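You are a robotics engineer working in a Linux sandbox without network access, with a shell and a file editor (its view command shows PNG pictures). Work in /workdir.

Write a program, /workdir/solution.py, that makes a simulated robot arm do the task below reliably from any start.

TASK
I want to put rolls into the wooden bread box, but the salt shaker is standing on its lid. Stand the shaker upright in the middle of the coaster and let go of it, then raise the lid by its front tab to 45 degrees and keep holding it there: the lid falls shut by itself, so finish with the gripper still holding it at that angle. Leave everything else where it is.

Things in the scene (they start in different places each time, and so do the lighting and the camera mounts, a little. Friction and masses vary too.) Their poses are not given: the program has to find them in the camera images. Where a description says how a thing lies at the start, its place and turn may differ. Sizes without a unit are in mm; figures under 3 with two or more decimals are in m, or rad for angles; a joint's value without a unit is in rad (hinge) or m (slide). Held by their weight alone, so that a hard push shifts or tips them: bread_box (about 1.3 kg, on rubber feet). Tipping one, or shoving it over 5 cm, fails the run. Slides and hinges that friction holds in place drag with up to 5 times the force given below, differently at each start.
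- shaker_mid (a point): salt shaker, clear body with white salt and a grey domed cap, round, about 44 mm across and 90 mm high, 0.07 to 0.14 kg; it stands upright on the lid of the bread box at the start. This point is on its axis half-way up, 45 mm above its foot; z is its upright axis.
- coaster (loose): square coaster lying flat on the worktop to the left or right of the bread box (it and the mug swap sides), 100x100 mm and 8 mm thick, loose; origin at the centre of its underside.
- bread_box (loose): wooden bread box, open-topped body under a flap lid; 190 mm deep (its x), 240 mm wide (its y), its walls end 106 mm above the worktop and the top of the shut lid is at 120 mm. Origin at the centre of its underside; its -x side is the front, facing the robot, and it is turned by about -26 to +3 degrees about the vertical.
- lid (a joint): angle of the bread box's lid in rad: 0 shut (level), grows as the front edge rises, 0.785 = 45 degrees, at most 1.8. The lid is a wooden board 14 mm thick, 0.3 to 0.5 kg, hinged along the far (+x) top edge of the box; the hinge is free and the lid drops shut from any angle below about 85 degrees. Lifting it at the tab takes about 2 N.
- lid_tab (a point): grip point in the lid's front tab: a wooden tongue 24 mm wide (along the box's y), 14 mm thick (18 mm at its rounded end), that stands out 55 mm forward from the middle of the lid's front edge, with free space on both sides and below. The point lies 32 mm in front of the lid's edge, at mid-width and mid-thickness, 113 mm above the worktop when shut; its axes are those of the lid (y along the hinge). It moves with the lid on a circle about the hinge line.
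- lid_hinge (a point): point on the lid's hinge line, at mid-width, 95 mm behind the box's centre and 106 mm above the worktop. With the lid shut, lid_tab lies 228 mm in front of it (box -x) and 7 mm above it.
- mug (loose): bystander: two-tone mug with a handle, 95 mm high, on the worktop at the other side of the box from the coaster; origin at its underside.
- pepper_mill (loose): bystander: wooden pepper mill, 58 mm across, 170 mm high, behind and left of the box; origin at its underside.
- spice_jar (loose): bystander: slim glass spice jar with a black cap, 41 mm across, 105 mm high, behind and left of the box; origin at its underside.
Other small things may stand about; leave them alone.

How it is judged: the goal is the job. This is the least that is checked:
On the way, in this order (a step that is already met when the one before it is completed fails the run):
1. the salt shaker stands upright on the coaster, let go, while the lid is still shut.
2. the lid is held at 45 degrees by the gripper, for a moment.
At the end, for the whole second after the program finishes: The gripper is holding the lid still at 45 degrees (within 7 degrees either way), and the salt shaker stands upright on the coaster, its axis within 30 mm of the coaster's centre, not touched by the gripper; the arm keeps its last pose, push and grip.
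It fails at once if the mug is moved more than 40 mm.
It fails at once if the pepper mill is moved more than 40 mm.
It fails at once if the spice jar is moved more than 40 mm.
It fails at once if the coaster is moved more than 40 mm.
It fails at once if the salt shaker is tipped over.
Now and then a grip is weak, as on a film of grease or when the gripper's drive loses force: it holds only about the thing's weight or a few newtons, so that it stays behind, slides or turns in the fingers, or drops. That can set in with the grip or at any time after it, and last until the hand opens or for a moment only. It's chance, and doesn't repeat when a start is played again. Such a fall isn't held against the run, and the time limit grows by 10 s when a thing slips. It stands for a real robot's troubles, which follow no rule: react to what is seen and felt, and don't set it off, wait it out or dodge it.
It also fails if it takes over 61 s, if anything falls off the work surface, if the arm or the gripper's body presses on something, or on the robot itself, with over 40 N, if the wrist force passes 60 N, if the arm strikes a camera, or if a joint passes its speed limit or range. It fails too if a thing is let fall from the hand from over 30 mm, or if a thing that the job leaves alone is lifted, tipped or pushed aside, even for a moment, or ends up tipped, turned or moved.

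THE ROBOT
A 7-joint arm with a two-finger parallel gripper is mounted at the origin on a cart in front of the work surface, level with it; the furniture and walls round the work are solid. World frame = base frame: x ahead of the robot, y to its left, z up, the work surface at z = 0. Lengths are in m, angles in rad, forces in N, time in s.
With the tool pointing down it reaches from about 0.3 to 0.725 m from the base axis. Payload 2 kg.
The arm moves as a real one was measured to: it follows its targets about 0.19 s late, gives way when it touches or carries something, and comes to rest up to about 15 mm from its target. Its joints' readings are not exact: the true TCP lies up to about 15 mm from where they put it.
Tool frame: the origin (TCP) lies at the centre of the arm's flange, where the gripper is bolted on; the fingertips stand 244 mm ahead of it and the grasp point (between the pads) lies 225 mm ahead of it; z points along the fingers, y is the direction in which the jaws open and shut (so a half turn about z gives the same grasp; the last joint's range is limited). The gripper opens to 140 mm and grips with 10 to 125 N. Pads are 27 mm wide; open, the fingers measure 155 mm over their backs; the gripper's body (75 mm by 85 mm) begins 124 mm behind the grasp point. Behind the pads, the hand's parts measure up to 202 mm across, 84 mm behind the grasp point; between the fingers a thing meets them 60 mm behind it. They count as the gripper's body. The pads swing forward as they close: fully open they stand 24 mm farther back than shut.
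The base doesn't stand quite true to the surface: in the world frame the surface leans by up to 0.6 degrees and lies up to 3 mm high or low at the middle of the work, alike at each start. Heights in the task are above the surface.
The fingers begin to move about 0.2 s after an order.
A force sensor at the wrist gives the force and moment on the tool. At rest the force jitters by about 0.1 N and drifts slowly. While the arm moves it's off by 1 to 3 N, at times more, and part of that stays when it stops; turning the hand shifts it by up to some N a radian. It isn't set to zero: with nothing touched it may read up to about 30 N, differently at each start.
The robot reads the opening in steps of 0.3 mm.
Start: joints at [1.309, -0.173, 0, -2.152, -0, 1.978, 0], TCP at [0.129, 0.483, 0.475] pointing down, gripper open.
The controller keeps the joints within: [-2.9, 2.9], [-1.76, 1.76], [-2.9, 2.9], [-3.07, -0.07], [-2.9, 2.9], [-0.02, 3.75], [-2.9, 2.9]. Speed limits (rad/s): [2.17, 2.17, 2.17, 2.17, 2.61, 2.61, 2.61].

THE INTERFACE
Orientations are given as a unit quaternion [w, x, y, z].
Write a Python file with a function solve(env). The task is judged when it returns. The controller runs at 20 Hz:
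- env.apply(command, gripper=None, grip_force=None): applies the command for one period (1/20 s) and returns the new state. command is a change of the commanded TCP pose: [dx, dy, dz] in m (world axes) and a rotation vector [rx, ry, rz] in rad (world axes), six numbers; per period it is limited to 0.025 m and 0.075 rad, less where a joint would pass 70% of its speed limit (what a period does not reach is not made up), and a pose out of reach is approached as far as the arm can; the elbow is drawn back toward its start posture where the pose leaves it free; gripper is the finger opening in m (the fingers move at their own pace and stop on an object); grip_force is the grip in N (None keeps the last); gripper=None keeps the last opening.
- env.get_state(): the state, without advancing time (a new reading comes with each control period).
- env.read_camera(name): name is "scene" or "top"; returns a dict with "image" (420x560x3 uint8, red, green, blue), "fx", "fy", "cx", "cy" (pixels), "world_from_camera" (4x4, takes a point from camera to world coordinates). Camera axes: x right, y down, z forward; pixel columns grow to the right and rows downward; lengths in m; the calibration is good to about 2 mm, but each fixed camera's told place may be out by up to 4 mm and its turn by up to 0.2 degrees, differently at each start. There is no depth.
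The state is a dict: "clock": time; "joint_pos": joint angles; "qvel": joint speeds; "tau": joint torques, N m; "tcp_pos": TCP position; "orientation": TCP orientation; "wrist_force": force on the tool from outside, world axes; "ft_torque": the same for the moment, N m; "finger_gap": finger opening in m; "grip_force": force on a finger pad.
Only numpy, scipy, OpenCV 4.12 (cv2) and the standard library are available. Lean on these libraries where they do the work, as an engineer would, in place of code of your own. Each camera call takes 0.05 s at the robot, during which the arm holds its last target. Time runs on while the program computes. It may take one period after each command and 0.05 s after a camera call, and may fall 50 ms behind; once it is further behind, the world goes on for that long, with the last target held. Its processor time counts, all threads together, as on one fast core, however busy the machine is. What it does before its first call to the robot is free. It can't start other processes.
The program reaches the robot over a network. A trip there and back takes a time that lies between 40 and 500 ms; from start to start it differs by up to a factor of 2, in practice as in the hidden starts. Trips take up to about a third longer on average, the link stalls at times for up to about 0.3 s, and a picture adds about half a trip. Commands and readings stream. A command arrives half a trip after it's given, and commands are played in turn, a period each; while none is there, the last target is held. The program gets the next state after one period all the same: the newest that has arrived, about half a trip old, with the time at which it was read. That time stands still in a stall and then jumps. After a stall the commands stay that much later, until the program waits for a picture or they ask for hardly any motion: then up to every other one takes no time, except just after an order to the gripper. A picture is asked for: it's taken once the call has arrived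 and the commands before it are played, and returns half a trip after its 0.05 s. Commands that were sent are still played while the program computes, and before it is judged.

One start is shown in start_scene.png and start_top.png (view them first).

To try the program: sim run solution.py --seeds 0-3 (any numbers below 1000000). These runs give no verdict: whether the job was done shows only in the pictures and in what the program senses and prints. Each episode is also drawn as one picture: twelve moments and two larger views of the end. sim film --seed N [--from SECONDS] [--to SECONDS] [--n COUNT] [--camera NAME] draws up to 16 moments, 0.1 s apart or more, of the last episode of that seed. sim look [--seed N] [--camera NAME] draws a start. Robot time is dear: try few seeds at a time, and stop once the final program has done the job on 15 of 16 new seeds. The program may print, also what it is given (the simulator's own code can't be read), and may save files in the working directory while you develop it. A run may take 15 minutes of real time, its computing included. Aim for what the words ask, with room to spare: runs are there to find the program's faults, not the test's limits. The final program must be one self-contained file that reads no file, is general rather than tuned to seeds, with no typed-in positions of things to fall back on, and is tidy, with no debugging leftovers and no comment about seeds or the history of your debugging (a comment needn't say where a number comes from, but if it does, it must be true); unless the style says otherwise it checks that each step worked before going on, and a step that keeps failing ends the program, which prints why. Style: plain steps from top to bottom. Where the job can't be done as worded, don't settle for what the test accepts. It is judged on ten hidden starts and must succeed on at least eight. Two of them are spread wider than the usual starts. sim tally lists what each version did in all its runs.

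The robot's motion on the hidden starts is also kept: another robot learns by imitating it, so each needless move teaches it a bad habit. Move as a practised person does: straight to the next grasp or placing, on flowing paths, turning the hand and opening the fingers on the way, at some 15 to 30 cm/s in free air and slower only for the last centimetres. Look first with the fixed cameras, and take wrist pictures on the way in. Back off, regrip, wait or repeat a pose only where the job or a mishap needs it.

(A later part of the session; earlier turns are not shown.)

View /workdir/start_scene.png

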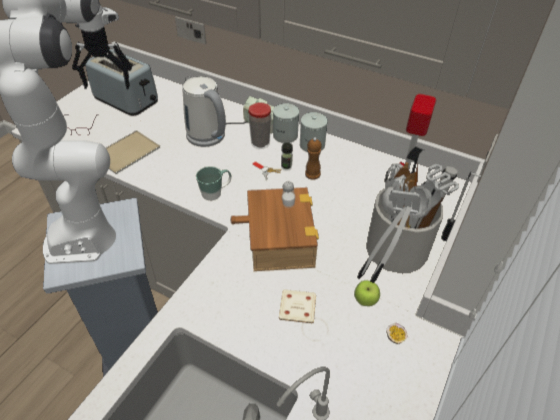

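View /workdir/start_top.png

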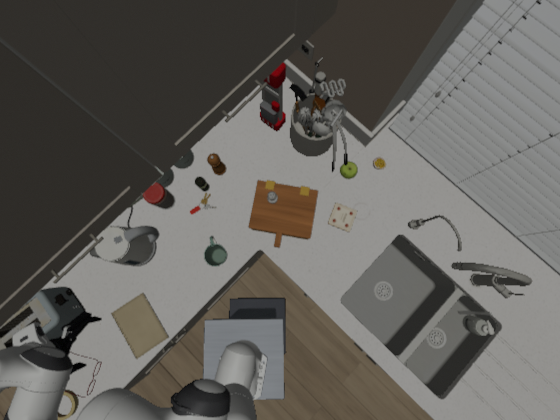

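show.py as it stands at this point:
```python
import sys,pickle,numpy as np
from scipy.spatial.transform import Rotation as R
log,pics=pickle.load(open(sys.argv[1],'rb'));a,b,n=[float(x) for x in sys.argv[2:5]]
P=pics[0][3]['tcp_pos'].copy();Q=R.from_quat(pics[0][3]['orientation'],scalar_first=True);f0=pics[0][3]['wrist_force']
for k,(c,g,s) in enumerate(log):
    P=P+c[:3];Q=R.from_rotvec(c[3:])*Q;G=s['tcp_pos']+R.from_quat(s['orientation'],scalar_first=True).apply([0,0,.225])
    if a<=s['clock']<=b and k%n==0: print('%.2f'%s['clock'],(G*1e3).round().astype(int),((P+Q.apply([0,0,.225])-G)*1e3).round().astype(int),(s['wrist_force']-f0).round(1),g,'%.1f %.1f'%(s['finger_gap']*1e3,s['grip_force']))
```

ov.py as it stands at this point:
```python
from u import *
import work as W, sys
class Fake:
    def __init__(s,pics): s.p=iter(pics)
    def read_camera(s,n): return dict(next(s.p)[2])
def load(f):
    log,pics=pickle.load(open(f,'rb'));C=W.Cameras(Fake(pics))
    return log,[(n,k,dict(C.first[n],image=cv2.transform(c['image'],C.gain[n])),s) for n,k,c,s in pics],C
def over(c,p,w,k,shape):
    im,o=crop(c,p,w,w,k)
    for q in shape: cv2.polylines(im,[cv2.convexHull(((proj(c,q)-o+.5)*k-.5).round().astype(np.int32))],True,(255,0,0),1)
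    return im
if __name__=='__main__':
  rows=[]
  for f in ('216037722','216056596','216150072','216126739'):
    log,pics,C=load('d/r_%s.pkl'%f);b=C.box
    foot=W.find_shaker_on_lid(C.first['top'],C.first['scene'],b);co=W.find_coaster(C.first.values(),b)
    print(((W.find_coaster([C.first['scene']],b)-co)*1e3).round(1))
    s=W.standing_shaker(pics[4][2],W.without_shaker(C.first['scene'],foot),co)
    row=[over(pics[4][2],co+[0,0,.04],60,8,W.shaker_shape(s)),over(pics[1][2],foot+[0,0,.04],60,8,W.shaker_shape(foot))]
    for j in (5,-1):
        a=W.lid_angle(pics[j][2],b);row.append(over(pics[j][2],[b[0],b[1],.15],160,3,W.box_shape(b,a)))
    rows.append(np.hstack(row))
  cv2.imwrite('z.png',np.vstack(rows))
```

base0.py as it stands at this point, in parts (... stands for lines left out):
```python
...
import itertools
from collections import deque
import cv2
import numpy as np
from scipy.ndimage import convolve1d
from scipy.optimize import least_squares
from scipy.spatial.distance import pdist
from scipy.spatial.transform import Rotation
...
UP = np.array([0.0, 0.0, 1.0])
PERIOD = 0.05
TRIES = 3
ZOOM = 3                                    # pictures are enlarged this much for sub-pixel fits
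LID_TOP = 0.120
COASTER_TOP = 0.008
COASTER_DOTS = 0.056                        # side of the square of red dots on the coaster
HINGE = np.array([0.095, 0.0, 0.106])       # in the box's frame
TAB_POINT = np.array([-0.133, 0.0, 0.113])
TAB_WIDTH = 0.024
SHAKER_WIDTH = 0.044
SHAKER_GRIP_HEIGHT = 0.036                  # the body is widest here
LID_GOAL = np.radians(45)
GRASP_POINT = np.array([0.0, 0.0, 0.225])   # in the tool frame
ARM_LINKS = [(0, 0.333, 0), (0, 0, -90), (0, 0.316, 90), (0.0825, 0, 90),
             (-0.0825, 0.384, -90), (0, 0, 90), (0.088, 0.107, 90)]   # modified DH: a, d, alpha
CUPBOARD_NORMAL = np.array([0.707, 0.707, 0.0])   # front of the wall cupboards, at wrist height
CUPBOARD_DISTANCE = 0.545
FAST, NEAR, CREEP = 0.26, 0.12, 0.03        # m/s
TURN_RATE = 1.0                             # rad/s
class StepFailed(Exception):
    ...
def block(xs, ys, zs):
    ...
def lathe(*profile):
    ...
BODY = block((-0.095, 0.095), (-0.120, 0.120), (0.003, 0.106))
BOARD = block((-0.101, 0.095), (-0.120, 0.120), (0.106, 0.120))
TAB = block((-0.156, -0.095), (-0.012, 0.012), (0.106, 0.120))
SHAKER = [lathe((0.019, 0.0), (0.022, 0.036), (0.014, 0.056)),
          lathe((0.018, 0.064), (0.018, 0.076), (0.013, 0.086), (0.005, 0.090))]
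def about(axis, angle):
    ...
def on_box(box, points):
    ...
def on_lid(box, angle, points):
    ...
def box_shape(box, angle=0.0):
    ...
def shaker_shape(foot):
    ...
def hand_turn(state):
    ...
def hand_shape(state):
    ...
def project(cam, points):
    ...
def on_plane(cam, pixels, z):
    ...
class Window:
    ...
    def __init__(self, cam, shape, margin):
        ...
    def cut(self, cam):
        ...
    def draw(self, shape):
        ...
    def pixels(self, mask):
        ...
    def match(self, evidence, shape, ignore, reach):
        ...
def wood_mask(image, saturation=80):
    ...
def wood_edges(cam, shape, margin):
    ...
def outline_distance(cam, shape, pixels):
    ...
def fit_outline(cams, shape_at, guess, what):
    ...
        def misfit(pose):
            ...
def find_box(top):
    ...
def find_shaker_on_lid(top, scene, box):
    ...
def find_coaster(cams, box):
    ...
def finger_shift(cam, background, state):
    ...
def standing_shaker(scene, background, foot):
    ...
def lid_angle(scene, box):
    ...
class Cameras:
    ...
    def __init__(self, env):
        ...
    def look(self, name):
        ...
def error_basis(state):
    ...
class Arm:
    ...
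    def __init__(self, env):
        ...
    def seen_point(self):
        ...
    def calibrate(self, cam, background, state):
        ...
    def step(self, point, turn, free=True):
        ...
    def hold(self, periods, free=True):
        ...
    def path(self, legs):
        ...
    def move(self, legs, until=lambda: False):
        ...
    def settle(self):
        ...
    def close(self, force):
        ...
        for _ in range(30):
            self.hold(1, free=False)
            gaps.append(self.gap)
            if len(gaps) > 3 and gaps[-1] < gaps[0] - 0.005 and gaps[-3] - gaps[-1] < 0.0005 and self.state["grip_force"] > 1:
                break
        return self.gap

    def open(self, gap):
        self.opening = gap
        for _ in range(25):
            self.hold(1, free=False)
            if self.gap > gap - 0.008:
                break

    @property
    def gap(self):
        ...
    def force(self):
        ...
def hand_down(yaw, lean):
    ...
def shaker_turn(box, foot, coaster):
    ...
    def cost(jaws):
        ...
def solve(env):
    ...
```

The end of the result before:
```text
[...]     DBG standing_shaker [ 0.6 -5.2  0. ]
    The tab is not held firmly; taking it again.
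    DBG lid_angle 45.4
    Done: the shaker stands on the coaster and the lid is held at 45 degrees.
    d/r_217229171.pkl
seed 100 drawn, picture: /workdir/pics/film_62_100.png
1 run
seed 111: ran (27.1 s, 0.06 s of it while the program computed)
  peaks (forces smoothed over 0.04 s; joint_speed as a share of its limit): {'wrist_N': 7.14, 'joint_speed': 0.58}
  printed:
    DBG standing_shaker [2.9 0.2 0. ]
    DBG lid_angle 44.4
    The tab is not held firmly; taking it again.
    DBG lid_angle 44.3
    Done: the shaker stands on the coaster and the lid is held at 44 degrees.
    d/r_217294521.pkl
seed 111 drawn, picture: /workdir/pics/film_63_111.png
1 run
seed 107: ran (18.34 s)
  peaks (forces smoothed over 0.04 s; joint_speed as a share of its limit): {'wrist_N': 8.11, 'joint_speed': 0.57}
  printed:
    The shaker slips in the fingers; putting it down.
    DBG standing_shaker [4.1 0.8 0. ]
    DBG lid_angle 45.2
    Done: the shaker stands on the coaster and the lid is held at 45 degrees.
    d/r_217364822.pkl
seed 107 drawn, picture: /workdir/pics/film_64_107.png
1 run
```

```bash
cd /workdir; python3 show.py d/r_217229171.pkl 5.7 8 3; cat solution.py
```

View /workdir/pics/film_63_111.png

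```text
5.79 [491 -86 161] [ 2  3 10] [-0.1 -0.1  0.2] 0.044 43.9 0.0
5.94 [492 -87 162] [ 2  3 20] [ 0.  -0.1 -0.2] 0.044 43.9 0.0
6.09 [496 -87 168] [-3  4 30] [-0.   0.3  0.1] 0.044 43.9 0.1
6.24 [498 -87 180] [-5 -2 34] [0.1 0.8 0.7] 0.044 43.9 0.2
6.39 [497 -89 198] [ -3 -26  22] [0.3 1.4 0.4] 0.044 43.9 0.0
6.54 [ 498 -101  213] [-6 -9  7] [-0.2 -0.3  0.8] 0.044 43.9 0.0
6.69 [ 497 -116  218] [-8 23  2] [ 0.5 -1.1  0.9] 0.044 43.9 0.0
6.84 [ 495 -111  218] [-9 29 -3] [ 0.1 -0.4 -0. ] 0.044 43.9 0.0
6.99 [496 -94 216] [-11  13 -11] [1.6 0.8 1.6] 0.044 43.9 0.0
7.14 [492 -84 210] [ -8   3 -15] [0.1 0.6 0. ] 0.044 43.9 0.0
7.29 [486 -84 202] [ -1   1 -18] [ 0.5 -0.6  0.8] 0.044 43.9 0.1
7.44 [485 -85 194] [  2   2 -20] [0.7 0.2 0.8] 0.044 43.9 0.4
7.59 [486 -86 185] [  3   3 -18] [ 0.7 -0.2  1.3] 0.044 43.9 0.3
7.74 [487 -86 175] [  3   3 -14] [ 1.1 -0.5  0.5] 0.044 43.9 0.4
7.89 [487 -86 167] [  4   3 -10] [ 0.2 -0.6  0.4] 0.044 43.9 0.0
"""Move the salt shaker from the bread box's lid to the coaster, then hold the lid open at 45 degrees.

Things are found by fitting their shapes to the two fixed cameras' pictures. The same cameras also
watch the fingers, which gives the error of the arm's own readings. Lengths are in m, angles in rad.
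"""
import itertools
from collections import deque

import cv2
import numpy as np
from scipy.ndimage import convolve1d
from scipy.optimize import least_squares
from scipy.spatial.distance import pdist
from scipy.spatial.transform import Rotation

cv2.setNumThreads(1)

UP = np.array([0.0, 0.0, 1.0])
PERIOD = 0.05
TRIES = 4
ZOOM = 3                                    # pictures are enlarged this much for sub-pixel fits

LID_TOP = 0.120
COASTER_TOP = 0.008
COASTER_DOTS = 0.056                        # side of the square of red dots on the coaster
HINGE = np.array([0.095, 0.0, 0.106])       # in the box's frame
TAB_POINT = np.array([-0.133, 0.0, 0.113])
TAB_GAP = 0.023                             # finger gaps on the tab and on the shaker's body
SHAKER_GAP = 0.040
SHAKER_GRIP_HEIGHT = 0.036                  # the body is widest here
LID_GOAL = np.radians(45)

GRASP_POINT = np.array([0.0, 0.0, 0.225])   # in the tool frame
WRIST = np.array([0.0, 0.0, -0.33])         # from the grasp point
ARM_LINKS = [(0, 0.333, 0), (0, 0, -90), (0, 0.316, 90), (0.0825, 0, 90),
             (-0.0825, 0.384, -90), (0, 0, 90), (0.088, 0.107, 90)]   # modified DH: a, d, alpha
CUPBOARD_NORMAL = np.array([0.707, 0.707, 0.0])   # front of the wall cupboards, at wrist height
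CUPBOARD_DISTANCE = 0.545

FAST, NEAR, CREEP = 0.26, 0.12, 0.03        # m/s
TURN_RATE = 1.0                             # rad/s
WRIST_SPEED = 0.29                          # m/s; keeps the elbow under its speed limit while the hand tilts
GRIP_FORCE = 40                             # N
OPENING = 0.075
HOVER = 0.11                                # back along the fingers from a grip on the shaker: tips clear its cap


class StepFailed(Exception):
    """The job can't go on; the message says why."""


# ---------------------------------------------------------------- shapes (lists of convex parts)

def block(xs, ys, zs):
    return np.array(list(itertools.product(xs, ys, zs)))


def lathe(*profile):
    """Points on a round part with the given (radius, height) profile."""
    a = np.linspace(0, 2 * np.pi, 16, endpoint=False)
    return np.vstack([np.c_[r * np.cos(a), r * np.sin(a), np.full(len(a), z)] for r, z in profile])


BODY = block((-0.095, 0.095), (-0.120, 0.120), (0.005, 0.106))
BOARD = block((-0.101, 0.095), (-0.123, 0.123), (0.106, 0.120))
TAB = block((-0.156, -0.095), (-0.012, 0.012), (0.106, 0.120))
SHAKER = [lathe((0.018, 0.0), (0.021, 0.036), (0.014, 0.056)),
          lathe((0.017, 0.062), (0.017, 0.074), (0.012, 0.085), (0.004, 0.089))]


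def about(axis, angle):
    return Rotation.from_euler(axis, angle)


def on_box(box, points):
    """World place of points given in the frame of the box (x, y, yaw)."""
    return about("z", box[2]).apply(points) + [box[0], box[1], 0]


def on_lid(box, angle, points):
    """World place of points of the lid, given in the box's frame with the lid shut."""
    return on_box(box, about("y", angle).apply(points - HINGE) + HINGE)


def box_clearance(box, points):
    """Distance in plan of each point from the shut lid and its tab, negative over them."""
    hulls = [cv2.convexHull(on_box(box, part)[:, :2].astype(np.float32)) for part in (BOARD, TAB)]
    return np.array([-max(cv2.pointPolygonTest(hull, p[:2], True) for hull in hulls) for p in points])


def box_shape(box, angle=0.0):
    return [on_box(box, BODY), on_lid(box, angle, BOARD), on_lid(box, angle, TAB)]


def shaker_shape(foot):
    return [part + foot for part in SHAKER]


def hand_turn(state):
    return Rotation.from_quat(state["orientation"], scalar_first=True)


def hand_shape(state):
    """The two finger pads and the linkage behind them, where the arm's readings put them."""
    half = state["finger_gap"] / 2
    tip = 0.244 - 0.024 * (half / 0.07) ** 2.4
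    pad = np.vstack([block((-0.0135, 0.0135), (half, half + 0.0075), [tip]),
                     block((-0.0135, 0.0135), (half, half + 0.012), [tip - 0.065])])
    link = np.vstack([block((-0.02, 0.02), (half - 0.003, half + 0.036), [tip - 0.055]),
                      block((-0.02, 0.02), (0, 0.065), [0.06])])
    return [[hand_turn(state).apply(part * [1, side, 1]) + state["tcp_pos"] for side in (-1, 1)]
            for part in (pad, link)]


# ---------------------------------------------------------------- pictures

def project(cam, points):
    pose = cam["world_from_camera"]
    p = (np.asarray(points) - pose[:3, 3]) @ pose[:3, :3]
    return p[..., :2] / p[..., 2:] * [cam["fx"], cam["fy"]] + [cam["cx"], cam["cy"]]


def on_plane(cam, pixels, z):
    """World points at height z that the pixels show."""
    pose = cam["world_from_camera"]
    xy = (np.asarray(pixels, float) - [cam["cx"], cam["cy"]]) / [cam["fx"], cam["fy"]]
    rays = xy @ pose[:3, :2].T + pose[:3, 2]
    return pose[:3, 3] + rays * (z - pose[2, 3]) / rays[..., 2:]


class Window:
    """An enlarged cut-out of a camera's view round a shape."""

    def __init__(self, cam, shape, margin):
        pixels = project(cam, np.vstack(shape))
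        self.cam = cam
        self.corner = pixels.min(0).astype(int) - margin
        self.size = pixels.max(0).astype(int) + margin + 1 - self.corner

    def cut(self, cam):
        patch = cv2.getRectSubPix(cam["image"], self.size, self.corner + (self.size - 1) / 2)
        return cv2.resize(patch, None, fx=ZOOM, fy=ZOOM)

    def draw(self, shape):
        mask = np.zeros(self.size[::-1] * ZOOM, np.uint8)
        for part in shape:
            corners = (project(self.cam, part) - self.corner + 0.5) * ZOOM - 0.5
            cv2.fillConvexPoly(mask, cv2.convexHull((corners * 16).astype(np.int32)), 1, shift=4)
        return mask

    def pixels(self, mask):
        return (np.argwhere(mask)[:, ::-1] + 0.5) / ZOOM - 0.5 + self.corner

    def match(self, evidence, shape, ignore, reach):
        """Pixel shift that best lays the shape, and not its surroundings, over positive evidence.

        Evidence runs from -1 to 1 and is 0 where nothing can be told. Also returns the mean agreement.
        """
        inside = self.draw(shape)
        rim = cv2.dilate(inside, np.ones((6 * ZOOM + 1, 6 * ZOOM + 1))) > (inside | self.draw(ignore))
        r = reach * ZOOM
        template = (inside.astype(np.float32) - rim)[r:-r, r:-r].copy()
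        _, total, _, (x, y) = cv2.minMaxLoc(cv2.matchTemplate(evidence.astype(np.float32), template, cv2.TM_CCORR))
        told = evidence[y:y + template.shape[0], x:x + template.shape[1]] != 0
        return (np.array([x, y]) - r) / ZOOM, total / max(np.count_nonzero(template * told), 1)


def wood_mask(image, saturation=55):
    return cv2.inRange(cv2.cvtColor(image, cv2.COLOR_RGB2HSV), (5, saturation, 25), (32, 255, 255))


def wood_edges(cam, shape, margin):
    """Pixels on the borders of the wood round a shape."""
    window = Window(cam, shape, margin)
    wood = wood_mask(window.cut(cam))
    return window.pixels(cv2.dilate(wood, np.ones((3, 3))) > wood)[::2]


def outline_distance(cam, shape, pixels):
    """Signed distance of the pixels from the shape's outline, positive outside."""
    distances = []
    for part in shape:
        corners = project(cam, part)
        hull = corners[cv2.convexHull(corners.astype(np.float32), returnPoints=False).ravel()]
        sides = np.roll(hull, -1, 0) - hull
        normals = sides[:, ::-1] * [1, -1] / np.linalg.norm(sides, axis=1, keepdims=True)
        distances.append((pixels @ normals.T - (hull * normals).sum(1)).max(1))
    return np.min(distances, 0)


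def fit_outline(cams, shape_at, guess, what):
    """Refine a shape's pose so that its outline runs along the borders of the wood in the pictures."""
    edges = [wood_edges(cam, shape_at(guess), 6) for cam in cams]
    for gate in (4.0, 1.5):
        near = [e[abs(outline_distance(cam, shape_at(guess), e)) < gate] for cam, e in zip(cams, edges)]
        if sum(map(len, near)) < 20:
            raise StepFailed(f"the outline of the {what} doesn't show in the pictures")

        def misfit(pose):
            shape = shape_at(pose)
            return np.concatenate([outline_distance(cam, shape, e) for cam, e in zip(cams, near)])

        guess = least_squares(misfit, guess, loss="cauchy", f_scale=gate / 3, x_scale=0.003,
                              ftol=1e-3, max_nfev=12).x
    return guess


def find_box(top):
    """Pose (x, y, yaw) of the wooden rectangle that has the lid's size."""
    found = []
    for saturation in (75, 105):
        wood = wood_mask(top["image"], saturation)
        for contour in cv2.findContours(wood, cv2.RETR_EXTERNAL, cv2.CHAIN_APPROX_SIMPLE)[0]:
            if cv2.contourArea(contour) < 1000:
                continue
            blob = cv2.drawContours(np.zeros_like(wood), [contour], -1, 255, cv2.FILLED)
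            blob = cv2.morphologyEx(blob, cv2.MORPH_OPEN, cv2.getStructuringElement(cv2.MORPH_ELLIPSE, (13, 13)))
            if blob.any():
                xy = on_plane(top, cv2.findNonZero(blob)[:, 0], LID_TOP)[:, :2]
                centre, size, degrees = cv2.minAreaRect(xy.astype(np.float32))
                yaw = np.radians((degrees + 90 * (size[0] > size[1]) + 90) % 180 - 90)
                found.append((abs(np.sort(size) - np.ptp(BOARD, axis=0)[:2]).max(), [*centre, yaw]))
    if not found or min(found)[0] > 0.04:
        raise StepFailed("the bread box doesn't show in the top picture")
    return fit_outline([top], box_shape, min(found)[1], "bread box")


def find_shaker_on_lid(top, scene, box):
    """Foot of the shaker: the one patch on the lid that is not wood."""
    lid = [on_box(box, block((-0.093, 0.087), (-0.112, 0.112), [LID_TOP]))]
    window = Window(top, lid, 2)
    patch = window.draw(lid) & (wood_mask(window.cut(top)) == 0)
    patch = cv2.morphologyEx(patch, cv2.MORPH_OPEN, np.ones((4 * ZOOM + 1, 4 * ZOOM + 1)))
    count, labels, stats, _ = cv2.connectedComponentsWithStats(patch)
    if count < 2:
        raise StepFailed("the salt shaker doesn't show on the lid")
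    largest = labels == 1 + stats[1:, cv2.CC_STAT_AREA].argmax()
    guess = on_plane(top, window.pixels(largest).mean(0), LID_TOP + 0.05)[:2]
    xy = fit_outline([top, scene], lambda xy: shaker_shape([*xy, LID_TOP]), guess, "salt shaker")
    return np.array([*xy, LID_TOP])


def find_coaster(cams, box):
    """Middle of the coaster's top: the centre of its square of four red dots."""
    square = COASTER_DOTS * np.sqrt([1, 1, 1, 1, 2, 2])
    for cam in cams:
        image = cam["image"].astype(np.float32)
        red = (image[..., 0] - image[..., 1]) / (image.mean(2) + 20) > 0.15
        _, _, stats, centres = cv2.connectedComponentsWithStats(red.astype(np.uint8))
        dots = on_plane(cam, centres[(stats[:, cv2.CC_STAT_AREA] >= 3) & (stats[:, cv2.CC_STAT_AREA] < 45)], COASTER_TOP)
        dots = dots[np.linalg.norm(dots[:, :2] - box[:2], axis=1) < 0.65]
        for dot in dots:
            nearest = dots[np.argsort(np.linalg.norm(dots - dot, axis=1))[:6]]
            for four in itertools.combinations(nearest, 4):
                if abs(np.sort(pdist(four)) - square).max() < 0.007:
                    return np.mean(four, 0)
    raise StepFailed("the coaster doesn't show in the pictures")


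def finger_shift(cam, background, state):
    """Pixels by which the black fingers are seen off their read place, or None if they don't show."""
    pads, links = hand_shape(state)
    window = Window(cam, pads, 13)
    now = window.cut(cam).astype(np.float32)
    changed = np.linalg.norm(now - window.cut(background), axis=2)
    if not (changed > 40).any():
        return None
    unlike_black = np.linalg.norm(now - np.percentile(now.max(2)[changed > 40], 15), axis=2)
    shift, score = window.match((changed - unlike_black) / (changed + unlike_black + 30), pads, links, 9)
    return shift if score > 0.42 else None


def standing_shaker(scene, background, box, place):
    """Foot of the shaker if it is seen upright within about 3 cm of the place, else None."""
    shape = shaker_shape(place)
    window = Window(scene, shape, 16)
    now, before = window.cut(scene).astype(np.float32), window.cut(background)
    evidence = np.clip(np.linalg.norm(now - before, axis=2) / 15 - 1, -1, 1)
    hand = (now.max(2) < 0.42 * np.percentile(before, 95)).astype(np.uint8)
    evidence[cv2.dilate(hand, np.ones((2 * ZOOM + 1, 2 * ZOOM + 1))) > 0] = 0
    camera = scene["world_from_camera"][:2, 3]
    if place[2] < LID_TOP and np.linalg.norm(place[:2] - camera) > np.linalg.norm(box[:2] - camera):
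        evidence[window.draw(box_shape(box)) > 0] = 0       # it stands behind the box
    shift, score = window.match(evidence, shape, [], 12)
    return on_plane(scene, project(scene, place) + shift, place[2]) if score > 0.5 and abs(shift).max() < 11 else None


def without_shaker(cam, foot):
    """The picture with the shaker painted out, as a background to compare later pictures with."""
    mask = np.zeros(cam["image"].shape[:2], np.uint8)
    for part in shaker_shape(foot):
        cv2.fillConvexPoly(mask, cv2.convexHull(project(cam, part).round().astype(np.int32)), 255)
    return dict(cam, image=cv2.inpaint(cam["image"], cv2.dilate(mask, np.ones((5, 5))), 3, cv2.INPAINT_TELEA))


def lid_angle(scene, box):
    """The angle of the held lid, searched for near the goal."""
    angles = LID_GOAL + np.radians(np.arange(-12, 7))
    edges = wood_edges(scene, box_shape(box, angles[0])[1:] + box_shape(box, angles[-1])[1:], 4)
    edges = edges[outline_distance(scene, [on_box(box, BODY)], edges) > 3]
    brightness = cv2.erode(scene["image"].max(2), np.ones((3, 3)))[tuple(edges.round().astype(int).T[::-1])]
    edges = edges[brightness > 85]          # not where the black hand hides the lid
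    support = [np.exp(-outline_distance(scene, box_shape(box, a)[1:], edges) ** 2).sum() for a in angles]
< truncated lines 319-371 >
...np.eye(10)
        self.turn = self.sent_turn = hand_turn(self.state)
        self.point = self.seen_point()
        self.sent_tcp = self.state["tcp_pos"]
        self.trim, self.turn_trim = np.zeros(3), Rotation.identity()
        self.unturned = 0                   # periods since the hand was last told to turn
        self.recent = deque([self.point] * 12, maxlen=12)
        self.opening = None

    def seen_point(self):
        read = self.state["tcp_pos"] + hand_turn(self.state).apply(GRASP_POINT)
        return read + error_basis(self.state) @ self.errors

    def calibrate(self, cam, background, state):
        """Update the reading errors from a picture of the fingers; False if they don't show in it."""
        shift = finger_shift(cam, background, state)
        if shift is None:
            return False
        point = state["tcp_pos"] + hand_turn(state).apply(GRASP_POINT)
        pixels_per_m = (project(cam, point + 0.001 * np.eye(3)) - project(cam, point)).T / 0.001
        effect, noise = pixels_per_m @ error_basis(state), 0.6
        self.information += effect.T @ effect / noise ** 2
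        change = np.linalg.solve(self.information, effect.T @ (shift - effect @ self.errors) / noise ** 2)
        self.errors += change
        self.rebase(error_basis(self.state) @ change)
        return True

    def rebase(self, offset):
        """Shift the path's points by the offset while the command stays the same."""
        self.point, self.trim = self.point + offset, self.trim - offset
        self.recent = deque([p + offset for p in self.recent], maxlen=self.recent.maxlen)

    def off_path(self):
        """From the hand to the nearest point of the path that it should have reached by now."""
        recent = np.array(self.recent)
        off = np.linspace(recent[:-4], recent[1:-3], 8).reshape(-1, 3) - self.seen_point()
        return off[np.linalg.norm(off, axis=1).argmin()]

    def step(self, point, turn, free=True):
        """One control period. In free air, the hand's distance from its path is trimmed away."""
        self.unturned = self.unturned + 1 if (turn * self.turn.inv()).magnitude() < 0.003 else 0
        self.point, self.turn = point, turn
        self.recent.append(point)
        if free:
            self.trim = np.clip(self.trim + 0.1 * self.off_path(), -0.035, 0.035)
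        if free and self.unturned > 5:
            self.turn_trim = (turn * hand_turn(self.state).inv()) ** 0.05 * self.turn_trim
        aim = self.turn_trim * turn
        tcp = point + self.trim - aim.apply(GRASP_POINT)
        command = np.r_[tcp - self.sent_tcp, (aim * self.sent_turn.inv()).as_rotvec()]
        command /= max(1, np.linalg.norm(command[:3]) / 0.024, np.linalg.norm(command[3:]) / 0.07)
        self.sent_tcp = self.sent_tcp + command[:3]
        self.sent_turn = Rotation.from_rotvec(command[3:]) * self.sent_turn
        self.state = self.env.apply(command, gripper=self.opening, grip_force=GRIP_FORCE)

    def hold(self, periods, free=True):
        for _ in range(periods):
            self.step(self.point, self.turn, free)

    def path(self, legs):
        """Poses, one per period, through legs of (point, turn, speed), with corners and ends rounded."""
        knots, wrists, times = [np.r_[self.point, 0, 0, 0]], [self.point + self.turn.apply(WRIST)], [0.0]
        for point, turn, speed in legs:
            knots.append(np.r_[point, (turn * self.turn.inv()).as_rotvec()])
            wrists.append(point + turn.apply(WRIST))
            leg = knots[-1] - knots[-2]
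            times.append(times[-1] + max(np.linalg.norm(leg[:3]) / speed, np.linalg.norm(leg[3:]) / TURN_RATE,
                                         np.linalg.norm(wrists[-1] - wrists[-2]) / WRIST_SPEED, 1e-3))
        ramp = np.hanning(11)
        clock = np.arange(-3 * PERIOD, times[-1] + 5 * PERIOD, PERIOD)
        poses = np.transpose([np.interp(clock, times, column) for column in np.transpose(knots)])
        poses = convolve1d(poses, ramp / ramp.sum(), axis=0, mode="nearest")
        return [(pose[:3], Rotation.from_rotvec(pose[3:]) * self.turn) for pose in poses]

    def move(self, legs, until=lambda: False):
        """Follow the legs; True if `until` cut the move short."""
        for point, turn in self.path(legs):
            self.step(point, turn)
            if until():
                return True
        return False

    def reach(self, legs):
        """Move in to a grip and wait until the hand is there; False if it bumps into something."""
        before = self.force
        if self.move(legs, until=lambda: np.linalg.norm(self.force - before) > 14):
            self.point = self.seen_point()
            return False
        for _ in range(12):
            if np.linalg.norm(self.seen_point() - self.point) < 0.007:
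                break
            self.hold(1)
        return True

    def close(self):
        """Close the fingers until they stop."""
        self.opening = 0.0
        gaps = [self.gap]
        for _ in range(30):
            closing = self.gap < gaps[0] - 0.005
            if closing and len(gaps) > 2 and gaps[-3] - self.gap < 0.001:
                break
            self.hold(1, free=not closing)
            gaps.append(self.gap)

    def open(self):
        self.opening = OPENING
        for _ in range(30):
            self.hold(1, free=False)
            if self.gap > OPENING - 0.002:
                return
        raise StepFailed("the fingers don't open")

    def grips(self, gap):
        """Whether the fingers press firmly on something of that width."""
        return abs(self.gap - gap) < 0.004 and self.state["grip_force"] > GRIP_FORCE / 3

    @property
    def gap(self):
        return self.state["finger_gap"]

    @property
    def force(self):
        return self.state["wrist_force"]


# ---------------------------------------------------------------- the steps

def hand_down(yaw, lean):
    """Tool pointing down, jaws across the heading `yaw`, the wrist leaning along that heading."""
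    return about("z", yaw) * about("y", lean) * about("x", np.pi)


def greatest_lean(point, yaw):
    """Most that the wrist may lean along `yaw` with the fingers at `point` and stay off the cupboards."""
    room = CUPBOARD_DISTANCE - 0.12 - point @ CUPBOARD_NORMAL
    return room / (0.38 * max(about("z", yaw).apply([1, 0, 0]) @ CUPBOARD_NORMAL, 0.3))


def shaker_turn(box, foot, coaster):
    """One hand pose for picking and placing: knuckles clear of the box, wrist clear of the cupboards."""
    knuckles = block(np.linspace(-0.075, 0.075, 5), (-0.02, 0.02), [0])

    def cost(jaws):
        room = box_clearance(box, about("z", jaws).apply(knuckles) + coaster).min()
        return abs(jaws + 0.2) + 50 * max(0, 0.04 - room)       # near -0.2 the scene camera sees between the jaws

    yaw = min(np.arange(-1.0, 0.65, 0.1), key=cost) + np.pi / 2
    return hand_down(yaw, np.clip(min(greatest_lean(foot, yaw), greatest_lean(coaster, yaw)), -0.25, 0))


def come_over_shaker(arm, cameras, foot, turn):
    """Go to just above the shaker and learn there how far the arm's readings are off."""
    start = arm.state
    arm.opening = OPENING
    arm.move([(foot + SHAKER_GRIP_HEIGHT * UP - HOVER * turn.apply(UP), turn, FAST)])
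    arm.hold(2)
    top, scene = cameras.look("top"), cameras.look("scene")
    seen = [arm.calibrate(cameras.first["top"], top, start),
            arm.calibrate(cameras.first["scene"], scene, start),
            arm.calibrate(scene, cameras.first["scene"], arm.env.get_state())]
    if not any(seen):
        raise StepFailed("the fingers don't show in the pictures")


def grip_shaker(arm, foot, turn):
    """Close the fingers on the shaker's body; False if they didn't get it."""
    grip, back = foot + SHAKER_GRIP_HEIGHT * UP, -turn.apply(UP)
    legs = [(grip, turn, 0.08)]
    if np.linalg.norm(np.cross(arm.point - grip, back)) > 0.02:     # not in line with it: come in from above
        above = grip + HOVER * back
        height = max(above[2], arm.point[2]) + 0.01
        legs = [(np.r_[arm.point[:2], height], turn, NEAR), (np.r_[above[:2], height], turn, FAST),
                (grip + 0.02 * back, turn, NEAR)] + legs
    elif arm.point[2] > grip[2] + 0.08:
        legs = [(grip + 0.08 * back, turn, NEAR), (grip + 0.02 * back, turn, 0.18)] + legs
    if not arm.reach(legs):
        return False
    arm.close()
    return arm.grips(SHAKER_GAP)


def set_down(arm, legs, place, slow_from, slipping):
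    """Follow the legs, then lower the shaker until it stands on `place`; False if `slipping` comes first."""
    grip = place + SHAKER_GRIP_HEIGHT * UP
    lower = [(grip + height * UP, arm.turn, speed) for height, speed in ((slow_from, 0.2), (0.006, 0.07), (-0.012, CREEP))]
    forces = [arm.force[2]]

    def touching():
        forces.append(arm.force[2])
        return np.linalg.norm((arm.seen_point() - grip)[:2]) < 0.02 and forces[-1] - np.median(forces) > 4

    for _ in range(TRIES):
        top = legs[-1][0] if legs else arm.point
        stopped = arm.move(legs + [leg for leg in lower if leg[0][2] < top[2]], until=lambda: slipping() or touching())
        if slipping():
            return False
        if stopped and arm.seen_point()[2] > grip[2] + 0.008:
            arm.hold(5, free=False)         # a touch this early counts only if it lasts
            if not touching():
                legs = []
                continue
        arm.point = np.r_[arm.point[:2], max(arm.point[2], arm.seen_point()[2] - 0.002)]    # stop pressing
        return True
    raise StepFailed("the shaker's touch-down can't be felt")


def carry_shaker(arm, box, foot, coaster):
    """Carry the shaker to the coaster, or put it down sooner if it slips. Returns where it should stand."""
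    held = arm.gap                          # the shaker narrows upward, so the gap shrinks as it slides down
    floor = LID_TOP if box_clearance(box, np.linspace(foot, coaster, 20)).min() < 0.035 else COASTER_TOP
    height = floor + SHAKER_GRIP_HEIGHT + 0.05
    legs = [(foot + (SHAKER_GRIP_HEIGHT + 0.03) * UP, arm.turn, 0.07),      # a weak grip shows before the hand moves aside
            (np.r_[foot[:2], height + 0.015], arm.turn, 0.14), (np.r_[coaster[:2], height], arm.turn, FAST)]
    if set_down(arm, legs, coaster, 0.03, lambda: arm.gap < held - 0.0015 or not arm.grips(held)):
        return coaster
    print("The shaker slips in the fingers; putting it down.")
    if np.linalg.norm((arm.seen_point() - foot)[:2]) < 0.03:
        place = foot
    elif box_clearance(box, [arm.point])[0] < -0.03:
        place = np.r_[arm.point[:2], LID_TOP]
    else:
        place = coaster
    set_down(arm, [(np.r_[place[:2], arm.point[2]], arm.turn, FAST)], place, 0.07, lambda: arm.gap < 0.025)
    return place


def move_shaker(arm, cameras, foot, coaster, turn):
    """Stand the shaker in the middle of the coaster and let go of it."""
    box = cameras.box
    empty = without_shaker(cameras.first["scene"], foot)
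    for _ in range(TRIES):
        place = carry_shaker(arm, box, foot, coaster) if grip_shaker(arm, foot, turn) else foot
        arm.open()
        scene = cameras.look("scene")
        arm.calibrate(scene, empty, arm.env.get_state())
        on_the_way = [np.r_[p[:2], LID_TOP if box_clearance(box, [p])[0] < 0 else COASTER_TOP]
                      for p in np.linspace(foot, coaster, 9)]
        for near in [place] + on_the_way:
            foot = standing_shaker(scene, empty, box, near)
            if foot is not None:
                break
        else:
            raise StepFailed("the shaker is not seen standing anywhere on its way; it may have fallen over")
        if np.linalg.norm(foot - coaster) < 0.02:
            return
    raise StepFailed("the shaker could not be brought to the middle of the coaster")


def swing_lid(arm, box, tilt, unloaded, start, end):
    """Swing the gripped tab about the hinge, the hand turning with the lid; False if the tab is lost."""
    hinge, axis = on_box(box, HINGE), about("z", box[2]).apply([0, 1, 0])
    lean = min(LID_GOAL - tilt, greatest_lean(on_lid(box, LID_GOAL, TAB_POINT), box[2]) + 0.1)
    arm.rebase(arm.seen_point() - arm.point)
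    poses = arm.path([(hinge + Rotation.from_rotvec((a - start) * axis).apply(arm.point - hinge),
                       hand_down(box[2], (lean + tilt) * a / LID_GOAL - tilt), NEAR)
                      for a in np.linspace(start, end, 10)[1:]])
    for point, turn in poses + poses[-1:] * 7:
        along = np.cross(axis, arm.seen_point() - hinge)
        along /= np.linalg.norm(along)
        push = arm.force - unloaded
        # Keep to the path along the arc, and give way across it so as not to drag the box.
        arm.trim = arm.trim + 0.1 * along * (along @ arm.off_path()) + 0.0002 * (push - along * (along @ push))
        arm.step(point, turn, free=False)
        if arm.gap < TAB_GAP - 0.006:
            return False
    return True


def raise_lid(arm, cameras):
    """Take the lid by its tab, raise it to the goal and keep holding it."""
    box = cameras.box
    legs = [(arm.point - 0.135 * arm.turn.apply(UP), arm.turn, 0.2)]
    for _ in range(TRIES):
        tab = on_box(box, TAB_POINT)
        tilt = np.clip((np.hypot(*tab[:2]) - 0.335) / 0.33, 0.1, 0.5)   # toward the base, as far as the elbow folds
        turn = hand_down(box[2], -tilt)
        back = -turn.apply(UP)
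        arrived = arm.reach(legs + [(tab + 0.07 * back, turn, FAST), (tab - 0.004 * back, turn, NEAR)])
        unloaded = arm.force
        if arrived:
            arm.close()
        if arm.grips(TAB_GAP) and swing_lid(arm, box, tilt, unloaded, 0, LID_GOAL):
            angle = lid_angle(cameras.look("scene"), box)
            arm.hold(1, free=False)
            if arm.grips(TAB_GAP) and abs(angle - LID_GOAL) < np.radians(3.5):
                print(f"Done: the shaker stands on the coaster and the lid is held at {np.degrees(angle):.0f} degrees.")
                return
            swing_lid(arm, box, tilt, unloaded, LID_GOAL, max(LID_GOAL - angle, 0) + 0.02)
        print("The tab is not held firmly; taking it again.")
        arm.open()
        arm.move([(tab + 0.07 * back, turn, FAST)])
        arm.hold(2)
        scene = cameras.look("scene")
        box = fit_outline([scene], box_shape, box, "bread box")
        arm.calibrate(scene, cameras.first["scene"], arm.env.get_state())
        legs = []
    raise StepFailed("the lid's tab could not be held")


def solve(env):
    try:
        cameras = Cameras(env)
        foot = find_shaker_on_lid(cameras.first["top"], cameras.first["scene"], cameras.box)
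        coaster = find_coaster(cameras.first.values(), cameras.box)
        turn = shaker_turn(cameras.box, foot, coaster)
        arm = Arm(env)
        come_over_shaker(arm, cameras, foot, turn)
        move_shaker(arm, cameras, foot, coaster, turn)
        raise_lid(arm, cameras)
    except StepFailed as reason:
        print(f"Stopped: {reason}.")
```

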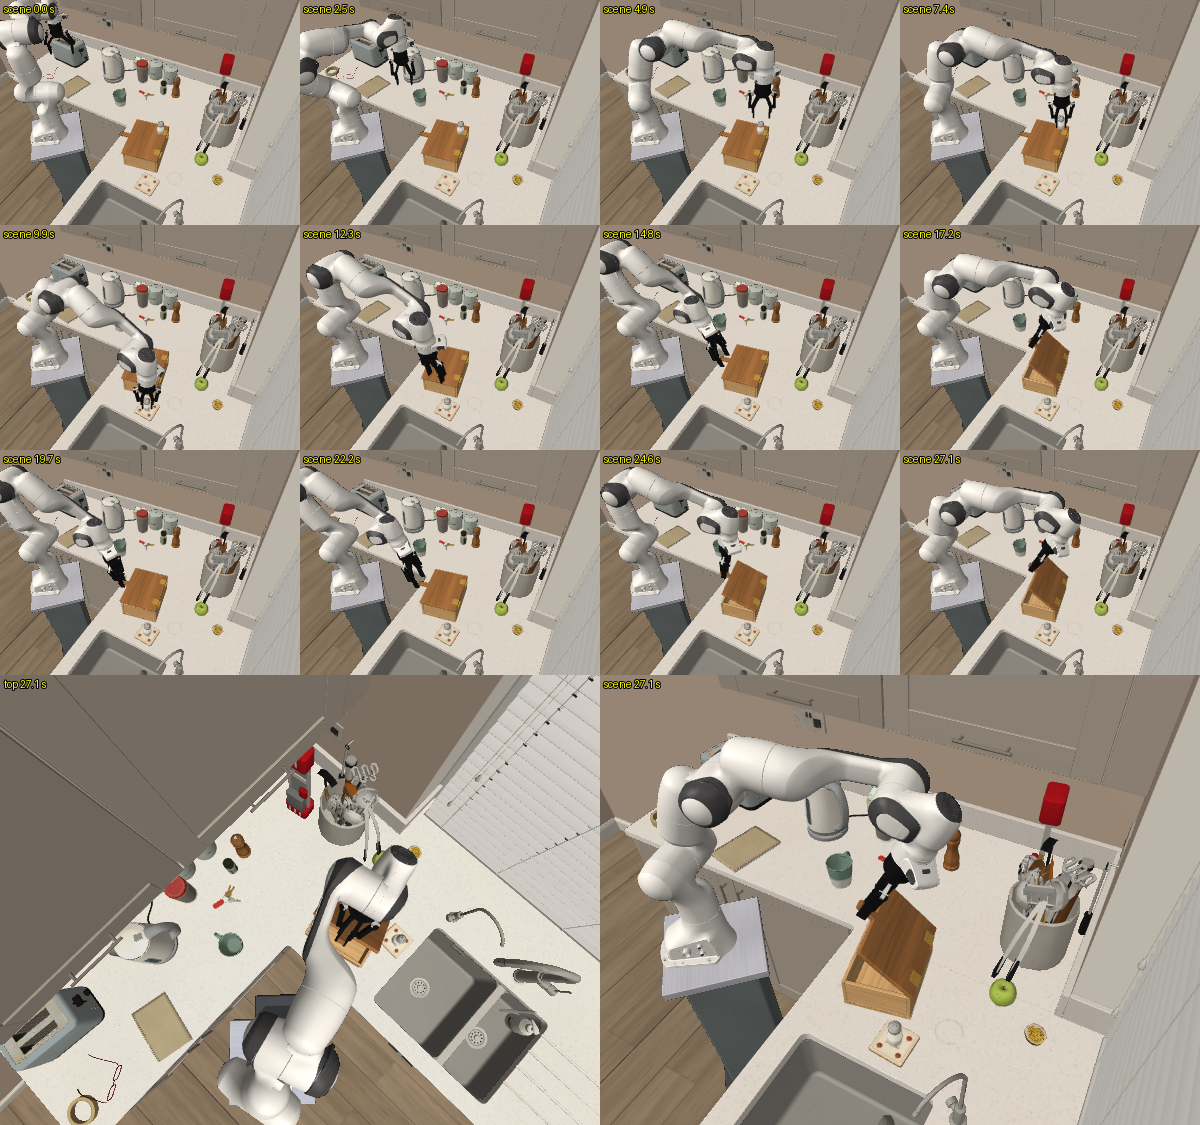

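```bash
cd /workdir; python3 - <<'E'
s=open('solution.py').read()
def rep(a,b):
    global s
    assert s.count(a)==1,a
    s=s.replace(a,b)
rep('''    legs = [(foot + (SHAKER_GRIP_HEIGHT + 0.03) * UP, arm.turn, 0.07),      # a weak grip shows before the hand moves aside
            (np.r_[foot[:2], height + 0.015], arm.turn, 0.14), (np.r_[coaster[:2], height], arm.turn, FAST)]
''','''    # Straight up first, so that a shaker that stays behind is felt before the hand moves aside.
    legs = [(foot + (SHAKER_GRIP_HEIGHT + 0.05) * UP, arm.turn, 0.08),
            (np.r_[foot[:2], height + 0.025], arm.turn, NEAR),
            (np.r_[coaster[:2], height], arm.turn, FAST)]
''')
rep('''        return off[np.linalg.norm(off, axis=1).argmin()]
''','''        nearest = np.linalg.norm(off, axis=1).argmin()
        if nearest == 0 and np.linalg.norm(recent[1] - recent[0]) > 0.002:
            return np.zeros(3)              # only late, as after a stall of the link
        return off[nearest]
''')
rep('''            self.hold(1, free=not closing)
            gaps.append(self.gap)
''','''            clock = self.state["clock"]
            self.hold(1, free=not closing)
            if self.state["clock"] > clock:
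                gaps.append(self.gap)
''')
rep('''        for _ in range(30):
            closing =''','''        for _ in range(40):
            closing =''')
rep('''    def move(self, legs, until=lambda: False):
        """Follow the legs; True if `until` cut the move short."""
        for point, turn in self.path(legs):
''','''    def move(self, legs, until=lambda: False, opening=None):
        """Follow the legs, setting the fingers to `opening` half-way; True if `until` cut the move short."""
        poses = self.path(legs)
        for k, (point, turn) in enumerate(poses):
            if opening and k == len(poses) // 2:
                self.opening = opening
''')
rep('def reach(self, legs):','def reach(self, legs, opening=None):')
rep('self.force - before) > 14):','self.force - before) > 14, opening=opening):')
rep('''    def open(self):
        self.opening = OPENING
''','''    def open(self, gap):
        self.opening = gap
''')
rep('self.gap > OPENING - 0.002','self.gap > gap - 0.002')
rep('OPENING = 0.075','SHAKER_OPENING, TAB_OPENING = 0.075, 0.058')
rep('arm.opening = OPENING','arm.opening = SHAKER_OPENING')
rep('''        arm.open()
        scene''','''        arm.open(SHAKER_OPENING)
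        scene''')
rep('''        arm.open()
        arm.move''','''        arm.open(TAB_OPENING)
        arm.move''')
rep('turn, NEAR)])\n        unloaded','turn, NEAR)], TAB_OPENING)\n        unloaded')
rep('''        arm.point = np.r_[arm.point[:2], max(arm.point[2], arm.seen_point()[2] - 0.002)]    # stop pressing
''','''        if stopped:                         # stop pressing
            arm.point = np.r_[arm.point[:2], max(arm.point[2], arm.seen_point()[2] - 0.002)]
''')
rep('''        dots = on_plane(cam, centres[(stats[:, cv2.CC_STAT_AREA] >= 3) & (stats[:, cv2.CC_STAT_AREA] < 45)], COASTER_TOP)
''','''        area = stats[:, cv2.CC_STAT_AREA]
        dots = on_plane(cam, centres[(area >= 3) & (area < 45)], COASTER_TOP)
''')
rep('''    return on_plane(scene, project(scene, place) + shift, place[2]) if score > 0.5 and abs(shift).max() < 11 else None
''','''    if score < 0.5 or abs(shift).max() >= 11:
        return None
    return on_plane(scene, project(scene, place) + shift, place[2])
''')
rep('''    lower = [(grip + height * UP, arm.turn, speed) for height, speed in ((slow_from, 0.2), (0.006, 0.07), (-0.012, CREEP))]
''','''    lower = [(grip + slow_from * UP, arm.turn, 0.2), (grip + 0.006 * UP, arm.turn, 0.07),
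             (grip - 0.012 * UP, arm.turn, CREEP)]
''')
open('solution.py','w').write(s)
E
awk 'length>120' solution.py
cat > t10.py <<'E'
from ov import *
o=[]
for i in range(40):
    d=L(i);C=W.Cameras(Fake([(0,0,d['top']),(0,0,d['scene'])]));t=C.first['top'];b=C.box
    m=cv2.inRange(cv2.cvtColor(t['image'],cv2.COLOR_RGB2HSV),(55,45,20),(90,255,200));P=back(t,np.argwhere(m)[:,::-1],.09)
    tab=W.on_box(b,W.TAB_POINT);o.append(int(1e3*np.sort(np.linalg.norm((P-tab)[:,:2],axis=1))[5]))
print(sorted(o))
E
python3 t10.py; sim run solution.py --seeds 200-207
```

```text
seed 200: ran (18.0 s)
  peaks (forces smoothed over 0.04 s; joint_speed as a share of its limit): {'wrist_N': 7.32, 'joint_speed': 0.54}
  printed:
    Done: the shaker stands on the coaster and the lid is held at 44 degrees.
seed 201: ran (17.69 s)
  peaks (forces smoothed over 0.04 s; joint_speed as a share of its limit): {'wrist_N': 9.36, 'joint_speed': 0.54}
  printed:
    Done: the shaker stands on the coaster and the lid is held at 44 degrees.
seed 202: ran (18.82 s)
  peaks (forces smoothed over 0.04 s; joint_speed as a share of its limit): {'wrist_N': 9.16, 'joint_speed': 0.56}
  printed:
    Done: the shaker stands on the coaster and the lid is held at 46 degrees.
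seed 203: ran (17.45 s)
  peaks (forces smoothed over 0.04 s; joint_speed as a share of its limit): {'wrist_N': 11.28, 'joint_speed': 0.52}
  printed:
    Done: the shaker stands on the coaster and the lid is held at 44 degrees.
seed 204: ran (18.65 s)
  peaks (forces smoothed over 0.04 s; joint_speed as a share of its limit): {'wrist_N': 6.99, 'joint_speed': 0.53}
  printed:
    Done: the shaker stands on the coaster and the lid is held at 45 degrees.
seed 205: ran (18.85 s)
  peaks (forces smoothed over 0.04 s; joint_speed as a share of its limit): {'wrist_N': 8.14, 'joint_speed': 0.53}
  printed:
    Done: the shaker stands on the coaster and the lid is held at 45 degrees.
seed 206: ran (18.26 s)
  peaks (forces smoothed over 0.04 s; joint_speed as a share of its limit): {'wrist_N': 11.26, 'joint_speed': 0.53}
  printed:
    Done: the shaker stands on the coaster and the lid is held at 45 degrees.
seed 207: ran (18.01 s)
  peaks (forces smoothed over 0.04 s; joint_speed as a share of its limit): {'wrist_N': 6.54, 'joint_speed': 0.57}
  printed:
    Done: the shaker stands on the coaster and the lid is held at 45 degrees.
seed 200 drawn, picture: /workdir/pics/film_72_200.png
seed 201 drawn, picture: /workdir/pics/film_72_201.png
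seed 202 drawn, picture: /workdir/pics/film_72_202.png
seed 203 drawn, picture: /workdir/pics/film_72_203.png
seed 204 drawn, picture: /workdir/pics/film_72_204.png
seed 205 drawn, picture: /workdir/pics/film_72_205.png
seed 206 drawn, picture: /workdir/pics/film_72_206.png
seed 207 drawn, picture: /workdir/pics/film_72_207.png
8 run
Traceback (most recent call last):
  File "/workdir/t10.py", line 6, in <module>
    tab=W.on_box(b,W.TAB_POINT);o.append(int(1e3*np.sort(np.linalg.norm((P-tab)[:,:2],axis=1))[5]))
                                                 ~~~~~~~~~~~~~~~~~~~~~~~~~~~~~~~~~~~~~~~~~~~~~^^^
IndexError: index 5 is out of bounds for axis 0 with size 3
```

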